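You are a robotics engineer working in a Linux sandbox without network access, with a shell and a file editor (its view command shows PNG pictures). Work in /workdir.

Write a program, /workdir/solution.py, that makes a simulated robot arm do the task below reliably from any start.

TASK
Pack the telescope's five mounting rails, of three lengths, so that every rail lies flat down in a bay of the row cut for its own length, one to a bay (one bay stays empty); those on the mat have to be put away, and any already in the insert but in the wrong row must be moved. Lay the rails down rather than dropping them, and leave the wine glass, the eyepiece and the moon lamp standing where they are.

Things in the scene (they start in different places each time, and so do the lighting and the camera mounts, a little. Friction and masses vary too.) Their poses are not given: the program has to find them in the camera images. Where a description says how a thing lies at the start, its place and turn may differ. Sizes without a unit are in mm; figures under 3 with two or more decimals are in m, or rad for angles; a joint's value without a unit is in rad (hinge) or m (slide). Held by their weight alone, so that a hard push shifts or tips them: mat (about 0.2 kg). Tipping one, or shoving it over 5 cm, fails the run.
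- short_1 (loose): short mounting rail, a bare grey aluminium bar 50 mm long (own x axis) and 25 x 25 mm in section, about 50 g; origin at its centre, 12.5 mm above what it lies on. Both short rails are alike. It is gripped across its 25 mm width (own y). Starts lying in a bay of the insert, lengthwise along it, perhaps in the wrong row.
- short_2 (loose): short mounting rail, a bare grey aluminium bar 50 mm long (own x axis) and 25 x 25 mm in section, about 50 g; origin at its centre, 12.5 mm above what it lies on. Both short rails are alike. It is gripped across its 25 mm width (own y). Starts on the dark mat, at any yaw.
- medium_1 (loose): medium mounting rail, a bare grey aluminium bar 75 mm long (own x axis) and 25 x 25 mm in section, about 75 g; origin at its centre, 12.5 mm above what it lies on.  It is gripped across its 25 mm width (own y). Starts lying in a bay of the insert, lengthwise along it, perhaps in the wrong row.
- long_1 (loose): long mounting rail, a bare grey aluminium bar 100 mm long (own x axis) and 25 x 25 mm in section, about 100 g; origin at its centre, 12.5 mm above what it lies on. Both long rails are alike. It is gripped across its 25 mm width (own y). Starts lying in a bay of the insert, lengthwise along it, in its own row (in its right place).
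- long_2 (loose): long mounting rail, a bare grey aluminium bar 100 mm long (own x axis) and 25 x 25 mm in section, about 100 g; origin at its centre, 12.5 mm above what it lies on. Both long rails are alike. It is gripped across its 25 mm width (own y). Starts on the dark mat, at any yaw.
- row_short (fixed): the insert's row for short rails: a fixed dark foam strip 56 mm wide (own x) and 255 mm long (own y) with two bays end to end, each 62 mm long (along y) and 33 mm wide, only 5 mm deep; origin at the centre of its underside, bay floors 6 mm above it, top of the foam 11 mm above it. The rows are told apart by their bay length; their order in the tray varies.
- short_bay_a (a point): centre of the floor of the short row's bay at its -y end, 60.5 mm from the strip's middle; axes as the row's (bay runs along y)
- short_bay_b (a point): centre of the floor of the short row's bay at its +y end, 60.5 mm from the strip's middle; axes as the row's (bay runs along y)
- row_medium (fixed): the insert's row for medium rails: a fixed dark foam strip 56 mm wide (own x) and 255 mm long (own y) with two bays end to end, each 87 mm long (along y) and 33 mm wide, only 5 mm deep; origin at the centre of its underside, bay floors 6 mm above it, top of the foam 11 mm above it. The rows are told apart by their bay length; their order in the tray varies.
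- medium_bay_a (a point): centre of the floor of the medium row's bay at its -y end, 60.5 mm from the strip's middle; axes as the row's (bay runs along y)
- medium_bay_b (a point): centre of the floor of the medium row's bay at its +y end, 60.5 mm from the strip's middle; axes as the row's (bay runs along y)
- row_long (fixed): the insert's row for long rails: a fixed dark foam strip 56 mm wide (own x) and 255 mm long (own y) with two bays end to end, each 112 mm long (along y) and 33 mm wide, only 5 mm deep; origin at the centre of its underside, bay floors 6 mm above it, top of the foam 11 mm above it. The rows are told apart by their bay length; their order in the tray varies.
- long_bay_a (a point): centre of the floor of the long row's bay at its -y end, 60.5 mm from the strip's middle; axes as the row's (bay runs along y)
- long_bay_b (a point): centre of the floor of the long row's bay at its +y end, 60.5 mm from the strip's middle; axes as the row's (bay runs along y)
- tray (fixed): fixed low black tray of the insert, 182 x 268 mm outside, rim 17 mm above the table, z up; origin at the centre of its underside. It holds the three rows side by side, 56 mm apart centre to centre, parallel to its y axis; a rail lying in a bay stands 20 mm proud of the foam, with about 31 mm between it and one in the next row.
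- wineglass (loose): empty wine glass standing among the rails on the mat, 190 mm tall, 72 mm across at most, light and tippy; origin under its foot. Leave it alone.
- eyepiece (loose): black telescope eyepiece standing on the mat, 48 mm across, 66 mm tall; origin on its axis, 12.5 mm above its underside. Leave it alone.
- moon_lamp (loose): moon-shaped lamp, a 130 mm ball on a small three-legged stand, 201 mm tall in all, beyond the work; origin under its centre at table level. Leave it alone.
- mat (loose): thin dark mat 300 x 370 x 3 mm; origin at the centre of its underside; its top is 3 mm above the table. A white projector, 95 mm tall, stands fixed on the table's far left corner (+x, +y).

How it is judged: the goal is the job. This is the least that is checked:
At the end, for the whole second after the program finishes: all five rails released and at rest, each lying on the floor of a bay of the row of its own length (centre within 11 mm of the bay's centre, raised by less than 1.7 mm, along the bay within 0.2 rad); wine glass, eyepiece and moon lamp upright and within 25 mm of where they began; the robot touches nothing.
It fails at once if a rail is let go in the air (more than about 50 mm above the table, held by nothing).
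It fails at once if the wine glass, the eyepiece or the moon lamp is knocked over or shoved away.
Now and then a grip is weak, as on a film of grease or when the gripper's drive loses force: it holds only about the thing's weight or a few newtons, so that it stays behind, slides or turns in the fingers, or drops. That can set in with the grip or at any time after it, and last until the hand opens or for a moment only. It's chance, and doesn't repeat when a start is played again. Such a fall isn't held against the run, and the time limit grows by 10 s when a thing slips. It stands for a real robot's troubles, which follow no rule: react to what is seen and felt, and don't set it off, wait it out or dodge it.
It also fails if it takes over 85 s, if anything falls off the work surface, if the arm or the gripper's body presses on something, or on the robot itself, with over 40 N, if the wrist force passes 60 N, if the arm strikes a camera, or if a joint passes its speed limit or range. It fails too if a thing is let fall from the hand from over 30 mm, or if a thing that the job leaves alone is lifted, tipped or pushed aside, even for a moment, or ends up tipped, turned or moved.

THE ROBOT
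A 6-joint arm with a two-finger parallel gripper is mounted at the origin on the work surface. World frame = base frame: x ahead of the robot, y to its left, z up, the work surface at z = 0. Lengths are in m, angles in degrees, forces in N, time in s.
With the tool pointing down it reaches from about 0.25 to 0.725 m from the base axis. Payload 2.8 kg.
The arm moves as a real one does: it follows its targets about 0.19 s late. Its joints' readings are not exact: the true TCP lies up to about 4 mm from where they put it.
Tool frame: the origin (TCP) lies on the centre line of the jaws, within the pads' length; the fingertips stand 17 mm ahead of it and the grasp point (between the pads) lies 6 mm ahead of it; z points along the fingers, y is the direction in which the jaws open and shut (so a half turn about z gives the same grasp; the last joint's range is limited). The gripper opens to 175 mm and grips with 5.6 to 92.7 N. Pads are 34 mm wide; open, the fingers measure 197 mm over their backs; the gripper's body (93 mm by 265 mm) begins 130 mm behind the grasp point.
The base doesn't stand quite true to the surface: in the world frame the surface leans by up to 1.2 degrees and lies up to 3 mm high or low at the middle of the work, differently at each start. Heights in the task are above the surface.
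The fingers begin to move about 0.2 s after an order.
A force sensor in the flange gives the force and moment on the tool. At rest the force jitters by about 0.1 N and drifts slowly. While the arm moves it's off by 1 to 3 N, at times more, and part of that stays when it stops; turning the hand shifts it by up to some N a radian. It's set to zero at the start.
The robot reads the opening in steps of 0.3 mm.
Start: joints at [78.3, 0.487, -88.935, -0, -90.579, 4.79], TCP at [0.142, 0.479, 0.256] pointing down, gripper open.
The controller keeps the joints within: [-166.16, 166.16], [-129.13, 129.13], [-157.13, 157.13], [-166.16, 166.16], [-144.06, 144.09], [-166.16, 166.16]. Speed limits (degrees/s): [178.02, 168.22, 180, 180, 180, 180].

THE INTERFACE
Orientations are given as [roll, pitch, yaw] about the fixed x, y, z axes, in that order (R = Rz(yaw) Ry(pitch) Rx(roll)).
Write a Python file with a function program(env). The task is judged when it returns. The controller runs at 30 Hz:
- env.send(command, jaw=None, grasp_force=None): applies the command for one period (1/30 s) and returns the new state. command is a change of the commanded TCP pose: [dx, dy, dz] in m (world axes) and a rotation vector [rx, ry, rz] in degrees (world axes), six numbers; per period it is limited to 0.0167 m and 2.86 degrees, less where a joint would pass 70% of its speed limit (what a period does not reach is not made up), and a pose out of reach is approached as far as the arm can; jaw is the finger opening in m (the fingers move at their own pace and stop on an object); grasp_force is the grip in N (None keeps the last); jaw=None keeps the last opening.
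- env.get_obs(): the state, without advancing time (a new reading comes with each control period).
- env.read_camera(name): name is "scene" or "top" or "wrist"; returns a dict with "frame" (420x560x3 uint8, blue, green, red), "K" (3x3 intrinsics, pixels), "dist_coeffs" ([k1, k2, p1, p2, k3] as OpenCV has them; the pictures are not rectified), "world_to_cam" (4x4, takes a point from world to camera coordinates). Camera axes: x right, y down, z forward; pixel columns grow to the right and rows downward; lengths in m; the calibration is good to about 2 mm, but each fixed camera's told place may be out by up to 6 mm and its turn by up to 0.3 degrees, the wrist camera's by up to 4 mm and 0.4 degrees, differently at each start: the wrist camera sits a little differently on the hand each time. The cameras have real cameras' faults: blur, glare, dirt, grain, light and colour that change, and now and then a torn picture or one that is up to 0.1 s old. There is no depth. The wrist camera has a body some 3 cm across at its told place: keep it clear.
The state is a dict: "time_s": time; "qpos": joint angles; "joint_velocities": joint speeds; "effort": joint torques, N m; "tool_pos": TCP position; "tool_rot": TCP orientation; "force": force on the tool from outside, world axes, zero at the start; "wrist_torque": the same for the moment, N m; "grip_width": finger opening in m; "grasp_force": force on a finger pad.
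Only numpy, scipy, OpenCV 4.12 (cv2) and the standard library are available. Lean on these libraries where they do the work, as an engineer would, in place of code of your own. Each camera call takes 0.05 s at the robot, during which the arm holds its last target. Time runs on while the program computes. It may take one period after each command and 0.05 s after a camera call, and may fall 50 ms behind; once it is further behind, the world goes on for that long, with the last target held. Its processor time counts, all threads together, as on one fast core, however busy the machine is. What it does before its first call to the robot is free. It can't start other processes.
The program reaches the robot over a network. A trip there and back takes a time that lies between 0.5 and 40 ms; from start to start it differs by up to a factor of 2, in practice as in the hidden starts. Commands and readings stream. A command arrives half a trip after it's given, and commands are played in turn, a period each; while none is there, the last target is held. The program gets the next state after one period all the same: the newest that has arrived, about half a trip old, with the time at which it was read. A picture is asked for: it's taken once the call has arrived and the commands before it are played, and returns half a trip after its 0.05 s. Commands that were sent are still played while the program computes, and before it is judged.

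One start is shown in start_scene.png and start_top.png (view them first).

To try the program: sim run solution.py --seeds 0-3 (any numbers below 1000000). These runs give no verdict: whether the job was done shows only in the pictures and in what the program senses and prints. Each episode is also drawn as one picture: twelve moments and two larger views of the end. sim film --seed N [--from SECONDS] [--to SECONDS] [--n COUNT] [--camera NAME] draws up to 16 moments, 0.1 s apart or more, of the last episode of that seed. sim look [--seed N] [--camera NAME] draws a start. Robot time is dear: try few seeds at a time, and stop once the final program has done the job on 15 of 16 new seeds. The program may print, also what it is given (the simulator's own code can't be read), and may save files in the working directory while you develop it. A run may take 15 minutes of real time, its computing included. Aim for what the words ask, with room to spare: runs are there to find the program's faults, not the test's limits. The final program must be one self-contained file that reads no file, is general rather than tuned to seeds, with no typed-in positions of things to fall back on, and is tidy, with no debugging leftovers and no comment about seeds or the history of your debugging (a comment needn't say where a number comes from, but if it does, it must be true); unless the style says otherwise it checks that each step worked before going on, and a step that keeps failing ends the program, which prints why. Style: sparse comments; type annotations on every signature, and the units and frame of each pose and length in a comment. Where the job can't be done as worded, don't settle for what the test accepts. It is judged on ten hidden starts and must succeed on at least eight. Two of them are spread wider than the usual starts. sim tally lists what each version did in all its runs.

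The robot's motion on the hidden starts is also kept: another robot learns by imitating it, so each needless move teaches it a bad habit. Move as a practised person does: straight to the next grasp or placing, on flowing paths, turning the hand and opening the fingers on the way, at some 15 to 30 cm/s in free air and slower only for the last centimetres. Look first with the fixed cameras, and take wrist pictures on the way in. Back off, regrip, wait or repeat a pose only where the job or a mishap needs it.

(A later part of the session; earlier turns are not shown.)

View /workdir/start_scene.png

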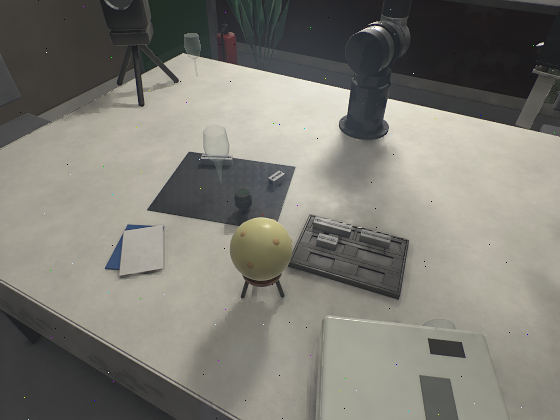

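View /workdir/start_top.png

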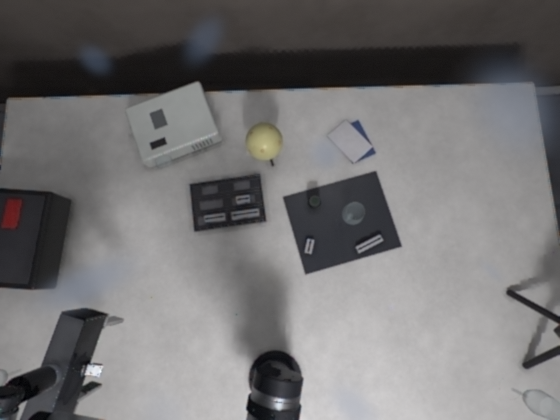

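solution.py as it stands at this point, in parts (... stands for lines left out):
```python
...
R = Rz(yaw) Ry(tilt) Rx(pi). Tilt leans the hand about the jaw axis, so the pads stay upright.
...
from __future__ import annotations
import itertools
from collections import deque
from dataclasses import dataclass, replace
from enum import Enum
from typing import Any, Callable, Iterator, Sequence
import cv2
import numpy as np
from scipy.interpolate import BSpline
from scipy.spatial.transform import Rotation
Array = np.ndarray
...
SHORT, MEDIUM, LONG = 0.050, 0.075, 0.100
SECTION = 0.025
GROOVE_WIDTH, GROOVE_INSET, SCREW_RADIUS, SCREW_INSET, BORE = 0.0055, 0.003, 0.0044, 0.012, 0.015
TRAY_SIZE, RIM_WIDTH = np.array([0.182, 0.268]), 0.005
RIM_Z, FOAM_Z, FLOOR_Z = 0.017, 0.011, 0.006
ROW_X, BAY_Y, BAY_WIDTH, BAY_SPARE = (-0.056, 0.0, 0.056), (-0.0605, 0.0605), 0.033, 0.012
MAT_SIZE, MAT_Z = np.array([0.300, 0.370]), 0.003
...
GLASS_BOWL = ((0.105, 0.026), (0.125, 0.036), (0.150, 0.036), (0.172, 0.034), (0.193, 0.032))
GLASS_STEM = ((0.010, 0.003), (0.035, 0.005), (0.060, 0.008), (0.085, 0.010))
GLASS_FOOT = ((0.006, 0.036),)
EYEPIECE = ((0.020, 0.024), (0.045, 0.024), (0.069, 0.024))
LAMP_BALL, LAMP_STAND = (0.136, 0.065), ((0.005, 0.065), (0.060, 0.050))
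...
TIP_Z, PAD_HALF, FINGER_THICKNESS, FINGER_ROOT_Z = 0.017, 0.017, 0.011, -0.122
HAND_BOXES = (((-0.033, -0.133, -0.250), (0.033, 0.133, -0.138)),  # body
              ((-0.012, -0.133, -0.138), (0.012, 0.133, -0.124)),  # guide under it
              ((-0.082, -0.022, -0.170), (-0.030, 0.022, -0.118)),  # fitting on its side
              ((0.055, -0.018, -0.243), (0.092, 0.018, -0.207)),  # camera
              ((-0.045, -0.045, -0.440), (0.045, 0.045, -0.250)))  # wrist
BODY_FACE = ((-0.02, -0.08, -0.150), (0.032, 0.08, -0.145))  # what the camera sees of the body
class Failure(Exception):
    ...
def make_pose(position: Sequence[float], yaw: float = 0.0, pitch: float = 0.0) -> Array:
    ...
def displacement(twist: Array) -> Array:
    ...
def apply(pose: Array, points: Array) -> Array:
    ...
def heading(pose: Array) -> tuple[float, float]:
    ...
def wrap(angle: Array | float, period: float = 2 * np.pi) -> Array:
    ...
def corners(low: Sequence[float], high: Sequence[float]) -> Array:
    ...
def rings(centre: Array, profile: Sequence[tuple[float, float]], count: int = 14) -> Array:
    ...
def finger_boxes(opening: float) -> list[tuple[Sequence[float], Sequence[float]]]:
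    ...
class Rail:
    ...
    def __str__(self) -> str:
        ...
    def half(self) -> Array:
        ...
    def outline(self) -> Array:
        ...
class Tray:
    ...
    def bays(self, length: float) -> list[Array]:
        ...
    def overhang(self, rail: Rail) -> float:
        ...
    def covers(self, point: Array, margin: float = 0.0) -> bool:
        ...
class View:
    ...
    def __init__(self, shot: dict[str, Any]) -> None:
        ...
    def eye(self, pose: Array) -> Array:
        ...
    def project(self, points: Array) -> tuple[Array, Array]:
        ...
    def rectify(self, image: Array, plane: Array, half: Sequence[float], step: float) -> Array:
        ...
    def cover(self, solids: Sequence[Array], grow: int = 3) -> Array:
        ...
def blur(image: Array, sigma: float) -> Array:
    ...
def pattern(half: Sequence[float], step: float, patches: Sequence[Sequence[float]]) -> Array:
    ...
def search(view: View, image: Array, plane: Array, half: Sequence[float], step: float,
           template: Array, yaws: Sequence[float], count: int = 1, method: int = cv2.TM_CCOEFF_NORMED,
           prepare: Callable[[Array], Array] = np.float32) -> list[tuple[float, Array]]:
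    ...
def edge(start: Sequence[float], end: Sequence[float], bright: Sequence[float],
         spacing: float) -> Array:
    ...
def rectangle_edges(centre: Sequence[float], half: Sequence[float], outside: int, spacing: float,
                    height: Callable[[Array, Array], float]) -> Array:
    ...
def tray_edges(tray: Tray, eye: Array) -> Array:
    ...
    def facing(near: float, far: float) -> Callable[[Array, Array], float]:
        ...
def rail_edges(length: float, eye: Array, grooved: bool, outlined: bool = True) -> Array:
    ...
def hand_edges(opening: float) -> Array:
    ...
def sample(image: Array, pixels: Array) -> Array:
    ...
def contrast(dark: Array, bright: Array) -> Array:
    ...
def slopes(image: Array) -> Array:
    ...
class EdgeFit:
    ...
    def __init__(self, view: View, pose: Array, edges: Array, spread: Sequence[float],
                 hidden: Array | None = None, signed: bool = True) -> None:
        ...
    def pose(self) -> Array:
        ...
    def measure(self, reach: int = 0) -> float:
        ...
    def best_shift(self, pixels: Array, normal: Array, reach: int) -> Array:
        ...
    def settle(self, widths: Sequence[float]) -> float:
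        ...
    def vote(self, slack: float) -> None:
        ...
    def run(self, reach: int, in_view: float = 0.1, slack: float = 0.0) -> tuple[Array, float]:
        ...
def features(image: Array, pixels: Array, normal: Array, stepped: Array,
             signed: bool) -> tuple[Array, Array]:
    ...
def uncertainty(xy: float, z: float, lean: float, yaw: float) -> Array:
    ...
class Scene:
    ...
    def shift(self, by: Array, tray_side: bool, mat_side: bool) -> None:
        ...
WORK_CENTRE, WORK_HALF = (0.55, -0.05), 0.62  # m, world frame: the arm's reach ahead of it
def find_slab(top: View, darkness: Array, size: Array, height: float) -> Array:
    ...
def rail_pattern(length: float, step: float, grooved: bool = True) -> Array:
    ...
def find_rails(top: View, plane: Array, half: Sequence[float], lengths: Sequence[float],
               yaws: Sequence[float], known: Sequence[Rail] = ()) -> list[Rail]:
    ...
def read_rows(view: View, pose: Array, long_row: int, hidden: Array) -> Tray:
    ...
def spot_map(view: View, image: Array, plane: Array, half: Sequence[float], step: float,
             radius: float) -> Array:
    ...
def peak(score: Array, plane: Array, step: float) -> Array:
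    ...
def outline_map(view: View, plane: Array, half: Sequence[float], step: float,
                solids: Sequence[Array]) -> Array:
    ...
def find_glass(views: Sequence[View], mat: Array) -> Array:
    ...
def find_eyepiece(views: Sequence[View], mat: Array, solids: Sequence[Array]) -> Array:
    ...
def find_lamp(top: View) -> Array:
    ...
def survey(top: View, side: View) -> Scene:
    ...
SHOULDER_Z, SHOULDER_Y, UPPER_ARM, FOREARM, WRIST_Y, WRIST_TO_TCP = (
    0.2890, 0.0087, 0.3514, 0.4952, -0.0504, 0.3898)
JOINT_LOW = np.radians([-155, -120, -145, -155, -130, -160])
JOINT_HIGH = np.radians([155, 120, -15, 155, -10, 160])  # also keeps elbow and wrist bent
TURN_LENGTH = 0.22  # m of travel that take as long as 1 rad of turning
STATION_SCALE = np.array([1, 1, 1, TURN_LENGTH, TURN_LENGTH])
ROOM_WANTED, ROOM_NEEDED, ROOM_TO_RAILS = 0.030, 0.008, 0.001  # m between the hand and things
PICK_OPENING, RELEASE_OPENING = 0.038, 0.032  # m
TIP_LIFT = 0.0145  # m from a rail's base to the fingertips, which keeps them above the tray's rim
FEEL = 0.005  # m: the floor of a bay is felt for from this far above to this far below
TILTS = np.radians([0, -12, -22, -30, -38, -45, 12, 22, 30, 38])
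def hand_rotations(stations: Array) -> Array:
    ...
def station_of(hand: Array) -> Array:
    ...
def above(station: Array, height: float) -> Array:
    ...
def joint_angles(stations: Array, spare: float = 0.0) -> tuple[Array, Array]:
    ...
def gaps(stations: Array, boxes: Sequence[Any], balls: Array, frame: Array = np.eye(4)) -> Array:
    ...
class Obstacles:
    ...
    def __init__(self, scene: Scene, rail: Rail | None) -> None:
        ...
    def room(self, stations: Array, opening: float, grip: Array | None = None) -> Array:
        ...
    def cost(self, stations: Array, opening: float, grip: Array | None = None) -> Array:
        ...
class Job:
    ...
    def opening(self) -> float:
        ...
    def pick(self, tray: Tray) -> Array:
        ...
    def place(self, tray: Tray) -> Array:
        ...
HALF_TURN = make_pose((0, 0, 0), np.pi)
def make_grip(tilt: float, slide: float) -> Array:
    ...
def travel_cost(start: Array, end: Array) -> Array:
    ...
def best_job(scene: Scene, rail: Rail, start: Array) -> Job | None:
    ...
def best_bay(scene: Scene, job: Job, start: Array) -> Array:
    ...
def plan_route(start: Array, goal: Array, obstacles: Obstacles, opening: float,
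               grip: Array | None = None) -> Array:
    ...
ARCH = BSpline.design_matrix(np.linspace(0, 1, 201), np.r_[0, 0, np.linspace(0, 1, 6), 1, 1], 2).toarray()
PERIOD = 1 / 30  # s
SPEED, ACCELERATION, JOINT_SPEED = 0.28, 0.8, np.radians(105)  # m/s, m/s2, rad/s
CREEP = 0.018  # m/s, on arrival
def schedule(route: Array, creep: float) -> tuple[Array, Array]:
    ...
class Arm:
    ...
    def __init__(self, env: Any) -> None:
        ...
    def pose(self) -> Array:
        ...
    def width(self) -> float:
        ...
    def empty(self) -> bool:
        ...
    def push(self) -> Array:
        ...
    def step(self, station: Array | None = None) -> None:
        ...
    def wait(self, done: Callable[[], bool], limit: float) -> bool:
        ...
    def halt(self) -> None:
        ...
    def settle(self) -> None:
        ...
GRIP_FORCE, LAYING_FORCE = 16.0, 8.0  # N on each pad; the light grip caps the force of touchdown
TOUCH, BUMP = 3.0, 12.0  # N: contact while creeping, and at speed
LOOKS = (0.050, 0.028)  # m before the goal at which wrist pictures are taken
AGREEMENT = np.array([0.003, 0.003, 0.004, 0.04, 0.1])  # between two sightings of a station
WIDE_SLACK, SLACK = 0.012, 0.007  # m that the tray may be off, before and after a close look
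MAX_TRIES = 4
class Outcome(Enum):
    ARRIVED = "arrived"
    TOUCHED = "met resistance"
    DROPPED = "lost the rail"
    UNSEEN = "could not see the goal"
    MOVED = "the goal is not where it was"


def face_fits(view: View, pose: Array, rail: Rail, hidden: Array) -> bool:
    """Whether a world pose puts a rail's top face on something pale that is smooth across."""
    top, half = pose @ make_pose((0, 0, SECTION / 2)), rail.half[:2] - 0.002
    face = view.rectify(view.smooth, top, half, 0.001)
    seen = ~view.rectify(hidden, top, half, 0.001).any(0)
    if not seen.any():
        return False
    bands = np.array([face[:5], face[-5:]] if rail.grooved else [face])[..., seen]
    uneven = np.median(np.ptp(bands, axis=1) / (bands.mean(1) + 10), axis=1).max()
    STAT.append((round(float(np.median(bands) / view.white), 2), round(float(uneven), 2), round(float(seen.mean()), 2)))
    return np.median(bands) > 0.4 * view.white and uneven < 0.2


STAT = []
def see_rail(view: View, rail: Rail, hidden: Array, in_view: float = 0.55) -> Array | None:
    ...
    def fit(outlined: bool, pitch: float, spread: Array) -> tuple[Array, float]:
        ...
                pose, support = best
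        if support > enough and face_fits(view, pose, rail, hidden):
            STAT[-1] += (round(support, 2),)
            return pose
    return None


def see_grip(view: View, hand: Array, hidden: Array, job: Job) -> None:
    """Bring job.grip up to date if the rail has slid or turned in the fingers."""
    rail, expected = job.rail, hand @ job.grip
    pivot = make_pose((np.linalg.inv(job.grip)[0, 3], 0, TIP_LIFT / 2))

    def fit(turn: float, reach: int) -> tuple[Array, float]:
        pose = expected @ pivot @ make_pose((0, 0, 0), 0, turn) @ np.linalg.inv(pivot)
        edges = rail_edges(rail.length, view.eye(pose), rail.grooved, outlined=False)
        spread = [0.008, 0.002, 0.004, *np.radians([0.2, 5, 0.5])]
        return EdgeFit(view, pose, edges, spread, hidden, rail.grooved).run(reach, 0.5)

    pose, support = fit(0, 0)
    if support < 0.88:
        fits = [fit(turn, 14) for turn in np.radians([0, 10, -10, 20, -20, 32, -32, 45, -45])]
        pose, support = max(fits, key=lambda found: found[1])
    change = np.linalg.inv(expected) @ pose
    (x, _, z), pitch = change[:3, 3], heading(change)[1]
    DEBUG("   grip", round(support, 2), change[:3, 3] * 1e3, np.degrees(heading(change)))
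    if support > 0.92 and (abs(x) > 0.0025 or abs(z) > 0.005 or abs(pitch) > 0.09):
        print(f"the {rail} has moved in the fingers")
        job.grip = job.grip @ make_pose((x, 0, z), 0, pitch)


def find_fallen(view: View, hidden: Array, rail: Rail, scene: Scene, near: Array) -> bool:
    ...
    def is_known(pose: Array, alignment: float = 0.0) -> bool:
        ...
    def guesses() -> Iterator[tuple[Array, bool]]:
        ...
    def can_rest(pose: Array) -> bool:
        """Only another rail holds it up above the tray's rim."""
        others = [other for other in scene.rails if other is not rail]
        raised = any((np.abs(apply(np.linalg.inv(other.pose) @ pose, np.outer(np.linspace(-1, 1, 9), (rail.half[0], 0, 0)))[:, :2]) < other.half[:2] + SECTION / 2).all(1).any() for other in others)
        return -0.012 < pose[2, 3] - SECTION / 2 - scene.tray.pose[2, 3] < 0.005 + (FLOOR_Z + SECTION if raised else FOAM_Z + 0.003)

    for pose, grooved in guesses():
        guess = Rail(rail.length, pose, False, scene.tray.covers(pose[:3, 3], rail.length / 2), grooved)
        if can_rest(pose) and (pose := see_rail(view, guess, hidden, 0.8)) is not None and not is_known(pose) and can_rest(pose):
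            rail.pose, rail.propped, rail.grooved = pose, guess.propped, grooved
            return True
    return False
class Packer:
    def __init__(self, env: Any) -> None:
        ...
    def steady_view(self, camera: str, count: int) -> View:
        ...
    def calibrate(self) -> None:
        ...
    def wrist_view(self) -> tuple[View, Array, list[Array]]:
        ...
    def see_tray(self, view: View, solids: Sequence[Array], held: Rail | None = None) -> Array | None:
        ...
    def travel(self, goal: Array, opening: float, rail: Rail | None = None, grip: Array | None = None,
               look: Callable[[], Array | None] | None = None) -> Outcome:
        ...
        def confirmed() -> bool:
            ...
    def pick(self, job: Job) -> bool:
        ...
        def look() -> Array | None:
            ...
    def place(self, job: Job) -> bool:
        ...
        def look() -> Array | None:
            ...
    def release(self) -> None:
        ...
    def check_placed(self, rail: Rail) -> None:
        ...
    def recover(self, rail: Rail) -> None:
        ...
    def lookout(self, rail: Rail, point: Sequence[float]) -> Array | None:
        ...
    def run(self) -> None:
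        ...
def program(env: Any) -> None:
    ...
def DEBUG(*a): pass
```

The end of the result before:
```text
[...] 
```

```bash
cd /workdir && python3 - <<'E'
s=open('solution.py').read()
def rep(a,b,n=1):
    global s
    assert s.count(a)==n,(a,s.count(a))
    s=s.replace(a,b)
a=s.index('def face_fits(');b=s.index('def see_grip(')
s=s[:a]+'''def see_rail(view: View, rail: Rail, hidden: Array, strict: bool = False) -> Array | None:
    """A lying rail's world pose, if it is near where it is expected; strict if that is a guess."""
    def fit(outlined: bool, pitch: float, spread: Array) -> tuple[Array, float]:
        pose = make_pose(rail.pose[:3, 3], heading(rail.pose)[0], pitch)
        edges = rail_edges(rail.length, view.eye(pose), rail.grooved, outlined)
        return EdgeFit(view, pose, edges, spread, hidden, rail.grooved).run(14, 0.85 if strict else 0.55)

    flat, aslant = uncertainty(0.01, 0.006, 0.3, 4), uncertainty(0.01, 0.008, 0.3, 4)
    aslant[4] = 0.1
    for outlined, enough in ((True, 0.75), (False, 0.85)) if rail.grooved else ((True, 0.7),):
        pose, support = fit(outlined, 0, flat)
        if rail.propped and support > 0.4:
            fits = [fit(outlined, pitch, aslant) for pitch in np.radians([0, 12, -12, 24, -24])]
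            best = max(fits, key=lambda found: found[1])
            if best[1] > support and abs(heading(best[0])[1]) > 0.08:
                pose, support = best
        if support > enough + 0.1 * strict:
            STAT.append(round(support, 2))
            return pose
    return None


STAT = []


def is_plain(view: View, rail: Rail) -> bool:
    """Whether the picture is pale and even all across a rail's top face."""
    face = view.rectify(view.smooth, rail.pose @ make_pose((0, 0, SECTION / 2)), rail.half[:2] - 0.003, 0.001)
    uneven = np.percentile(np.ptp(face, axis=0) / (face.mean(0) + 10), 70)
    STAT.append((round(float(np.median(face) / view.white), 2), round(float(uneven), 2)))
    return np.median(face) > 0.45 * view.white and uneven < 0.15


'''+s[b:]
rep('''        if can_rest(pose) and (pose := see_rail(view, guess, hidden, 0.8)) is not None and not is_known(pose) and can_rest(pose):
            rail.pose, rail.propped, rail.grooved = pose, guess.propped, grooved
            return True
''','''        if can_rest(pose) and (pose := see_rail(view, guess, hidden, True)) is not None:
            if can_rest(pose) and not is_known(pose) and (grooved or is_plain(view, replace(guess, pose=pose))):
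                rail.pose, rail.propped, rail.grooved = pose, guess.propped, grooved
                return True
''')
open('solution.py','w').write(s)
E
cat > t21.py <<'E'
import pickle,numpy as np,cv2,solution as S,time,sys
from multiprocessing import Pool
np.set_printoptions(precision=0,suppress=True,linewidth=160)
D=pickle.load(open('set3.pkl','rb'));jobs=[]
for n,(sc,V) in D.items():
    last=-9
    for i,(t,v,h,sol) in enumerate(V):
        if t-last>(0.5 if n=='c47dd' else 2.0): jobs.append((n,i));last=t
def work(j):
    n,i=j;sc,V=D[n];t,v,h,sol=V[i];hid=v.cover(sol);known=[];out=[];T=0
    im=(255*(v.colour/np.percentile(v.colour,95))**.7).clip(0,255).astype(np.uint8)
    for L in (.1,.075,.05):
        for _ in range(3):
            r=S.Rail(L,S.make_pose((0.1,0.9,0.02)));s2=S.Scene(sc.tray,known+[r],0,0,0);S.STAT.clear();t0=time.time()
            ok=S.find_fallen(v,hid,r,s2,h[:3,3]);T=max(T,time.time()-t0)
            if not ok: break
            known.append(r);P=v.project(r.outline()[[1,3,7,5]])[0]
            cv2.polylines(im,[np.int32(P*16)],True,(0,200,0) if r.grooved else (0,0,255),1,cv2.LINE_AA,4)
            cv2.putText(im,f'{L*1e3:.0f}',tuple(np.int32(P.mean(0))),0,.4,(255,0,0),1)
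            if not r.grooved or abs(S.heading(r.pose)[1])>.05: out.append(f'{L} {r.grooved} {np.r_[r.pose[:3,3]*1e3,np.degrees(S.heading(r.pose))]} {S.STAT[-2:]}')
    im=im[:310,100:460].copy();cv2.putText(im,f'{n} {t:.1f}',(3,14),0,.5,(0,0,255),1)
    return n,t,out,im,T
with Pool(8) as p: res=p.map(work,jobs)
for n,t,out,im,T in res:
    if out: print(n,round(t,1),*out,sep=' | ')
print(len(res),max(r[4] for r in res),np.mean([r[4] for r in res]))
ims=[r[3] for r in res]
while len(ims)%25: ims.append(ims[0]*0)
for k in range(len(ims)//25): cv2.imwrite(f'pics/f{k}.png',np.vstack([np.hstack(ims[i:i+5]) for i in range(25*k,25*k+25,5)]))
E
export OMP_NUM_THREADS=1 OPENBLAS_NUM_THREADS=1; nproc; time python3 t21.py
```

```text
1
e5c0a | 3.0 | 0.075 False [577. 180.  29.  93.  -0.] [1.0, (0.63, 0.11)] | 0.05 True [526. 159.  38.  94.  29.] [0.89]
e5c0a | 8.6 | 0.1 True [593.  50.   7. 102. -26.] [0.87] | 0.05 True [416.  95.  35.   3. -11.] [1.0, 1.0]
e5c0a | 13.1 | 0.075 True [592.  55.  14.  95.  -5.] [0.99]
e5c0a | 15.4 | 0.075 True [533.  37.  21.  97. -16.] [0.87]
e5c0a | 25.0 | 0.1 True [588.  51.  18.  90. -26.] [0.89]
e5c0a | 32.7 | 0.1 True [534.  44.  11.  91.  14.] [1.0]
7081d | 8.4 | 0.1 False [508. 334.  39.  99.   8.] [0.93, (0.65, 0.11)] | 0.075 False [403. 326.  27.  97.   0.] [1.0, (0.51, 0.11)] | 0.05 True [464. 215.  15.  12.  -8.] [1.0]
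7081d | 12.6 | 0.1 False [494. 337.  48.  95.  16.] [1.0, (0.48, 0.11)] | 0.075 True [403. 211.  13. 101.   7.] [0.99]
7081d | 14.8 | 0.05 False [444. 337.  24.  97.   0.] [0.96, (0.56, 0.13)]
7081d | 40.6 | 0.1 True [403. 208.  15.  94. -13.] [0.85] | 0.075 True [460. 215.  16.  96. -22.] [0.86]
7081d | 42.8 | 0.1 True [403. 210.  18.  93. -14.] [0.9] | 0.075 True [503. 332.  15.  94.   9.] [0.88]
c47dd | 8.0 | 0.1 False [508. 162.  23.  81.   0.] [1.0, (0.55, 0.14)] | 0.1 False [456. 167.  27.  87.  32.] [0.8, (0.56, 0.15)]
c47dd | 9.1 | 0.075 True [486.  56.  23.  78.  18.] [0.91] | 0.075 False [451. 169.  29.  81.   0.] [1.0, (0.56, 0.14)]
c47dd | 14.3 | 0.1 False [500. 171.  24.  81.  -0.] [1.0, (0.65, 0.13)] | 0.05 False [549. 161.  28.  82.   0.] [1.0, (0.64, 0.13)] | 0.05 False [450. 192.  28.  81.   0.] [0.92, (0.63, 0.14)]
c47dd | 17.2 | 0.05 False [372. 172.   8.  70.  -0.] [0.94, (0.99, 0.03)]
c47dd | 18.9 | 0.1 False [501. 186.  22.  78.   9.] [0.93, (0.61, 0.12)] | 0.05 False [551. 171.  21.  78.   7.] [0.98, (0.58, 0.11)]
c47dd | 20.1 | 0.05 False [549. 175.  21.  81.  -0.] [0.83, (0.58, 0.13)]
c47dd | 22.7 | 0.1 False [511. 174.  26.  82.   0.] [0.85, (0.61, 0.14)] | 0.1 False [459. 191.  23.  81.   0.] [0.83, (0.62, 0.12)]
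c47dd | 23.9 | 0.1 False [462. 192.  23.  81.   0.] [0.86, (0.65, 0.15)] | 0.05 False [370. 171.   6.  70.   0.] [0.94, (1.15, 0.08)]
c47dd | 25.9 | 0.05 False [371. 171.   6.  69.   0.] [0.82, (1.06, 0.06)]
c47dd | 30.6 | 0.1 False [508. 170.  24.  81.  -0.] [1.0, (0.6, 0.14)] | 0.05 False [373. 173.  11.  70.  -0.] [0.82, (0.98, 0.02)]
c47dd | 32.2 | 0.05 False [506. 199.  22.  81.   0.] [0.82, (0.66, 0.1)]
174d1 | 7.9 | 0.075 True [620.  62.  21.  70.  17.] [0.87] | 0.05 False [595. 187.  26.  73. -11.] [0.95, (0.82, 0.05)]
174d1 | 11.4 | 0.1 False [644. 184.  26.  73.  -0.] [0.83, (0.7, 0.11)] | 0.075 True [538. 158.  20.  73.  11.] [0.96]
174d1 | 13.5 | 0.1 True [542. 203.  22.  73. -22.] [0.85]
174d1 | 19.4 | 0.1 False [646. 174.  29.  73.  12.] [0.86, (0.65, 0.09)]
174d1 | 30.4 | 0.1 True [640. 128.  25.  72.  12.] [0.98]
174d1 | 33.8 | 0.075 True [621.  75.  21.  74. -20.] [0.95]
174d1 | 36.2 | 0.075 True [630. 106.   9.  74.  15.] [1.0]
4d030 | 2.4 | 0.05 True [439. 360.  43. 106. -12.] [0.94, 0.91]
4d030 | 13.5 | 0.05 True [391. 322.  20. 110.  20.] [0.97]
4d030 | 28.2 | 0.1 True [480. 218.  14. 101.  21.] [1.0] | 0.075 True [473. 232.  29. 101.  18.] [0.85, 0.85]
b00fe | 7.8 | 0.05 True [557. 176.  36.  78. -11.] [1.0, 0.93]
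b00fe | 21.2 | 0.075 True [466.  50.  18.  78.   9.] [0.89]
b00fe | 23.4 | 0.1 True [468.  56.  19.  72. -17.] [0.85]
ec920 | 19.0 | 0.1 True [684.  92.  11.  99. -27.] [0.87] | 0.075 True [577. 237.  14.  92. -14.] [1.0, 0.96]
ec920 | 26.5 | 0.1 True [540.  76.  14.  88.  -5.] [0.96] | 0.075 True [566.  82.  20.  91.  10.] [0.94]
ec920 | 28.6 | 0.075 True [565.  81.  18.  92.   7.] [0.88]
b3ca9 | 13.8 | 0.1 True [574. 172.  14.  99.  26.] [0.85] | 0.05 False [541. 251.  48. 109. -18.] [0.8, (0.64, 0.12)]
b3ca9 | 24.5 | 0.05 True [524. 121.  18. 108.   7.] [0.88]
b3ca9 | 26.9 | 0.05 True [575. 150.  19. 108.  10.] [0.9] | 0.05 True [525. 118.  17. 113.  13.] [0.86]
7cc20 | 7.7 | 0.075 True [649. 160.  18.  81.  17.] [0.87]
7cc20 | 20.4 | 0.1 True [543. 290.  12.  95.  23.] [0.87]
7cc20 | 31.6 | 0.1 True [650. 153.  15.  84.   7.] [0.94] | 0.1 True [545. 286.  19.  90.  22.] [0.88] | 0.05 True [592. 161.  23.  85.   7.] [0.9]
98 2.0813236236572266 1.2676281442447586

real	1m0.171s
user	3m52.708s
sys	0m0.873s
```

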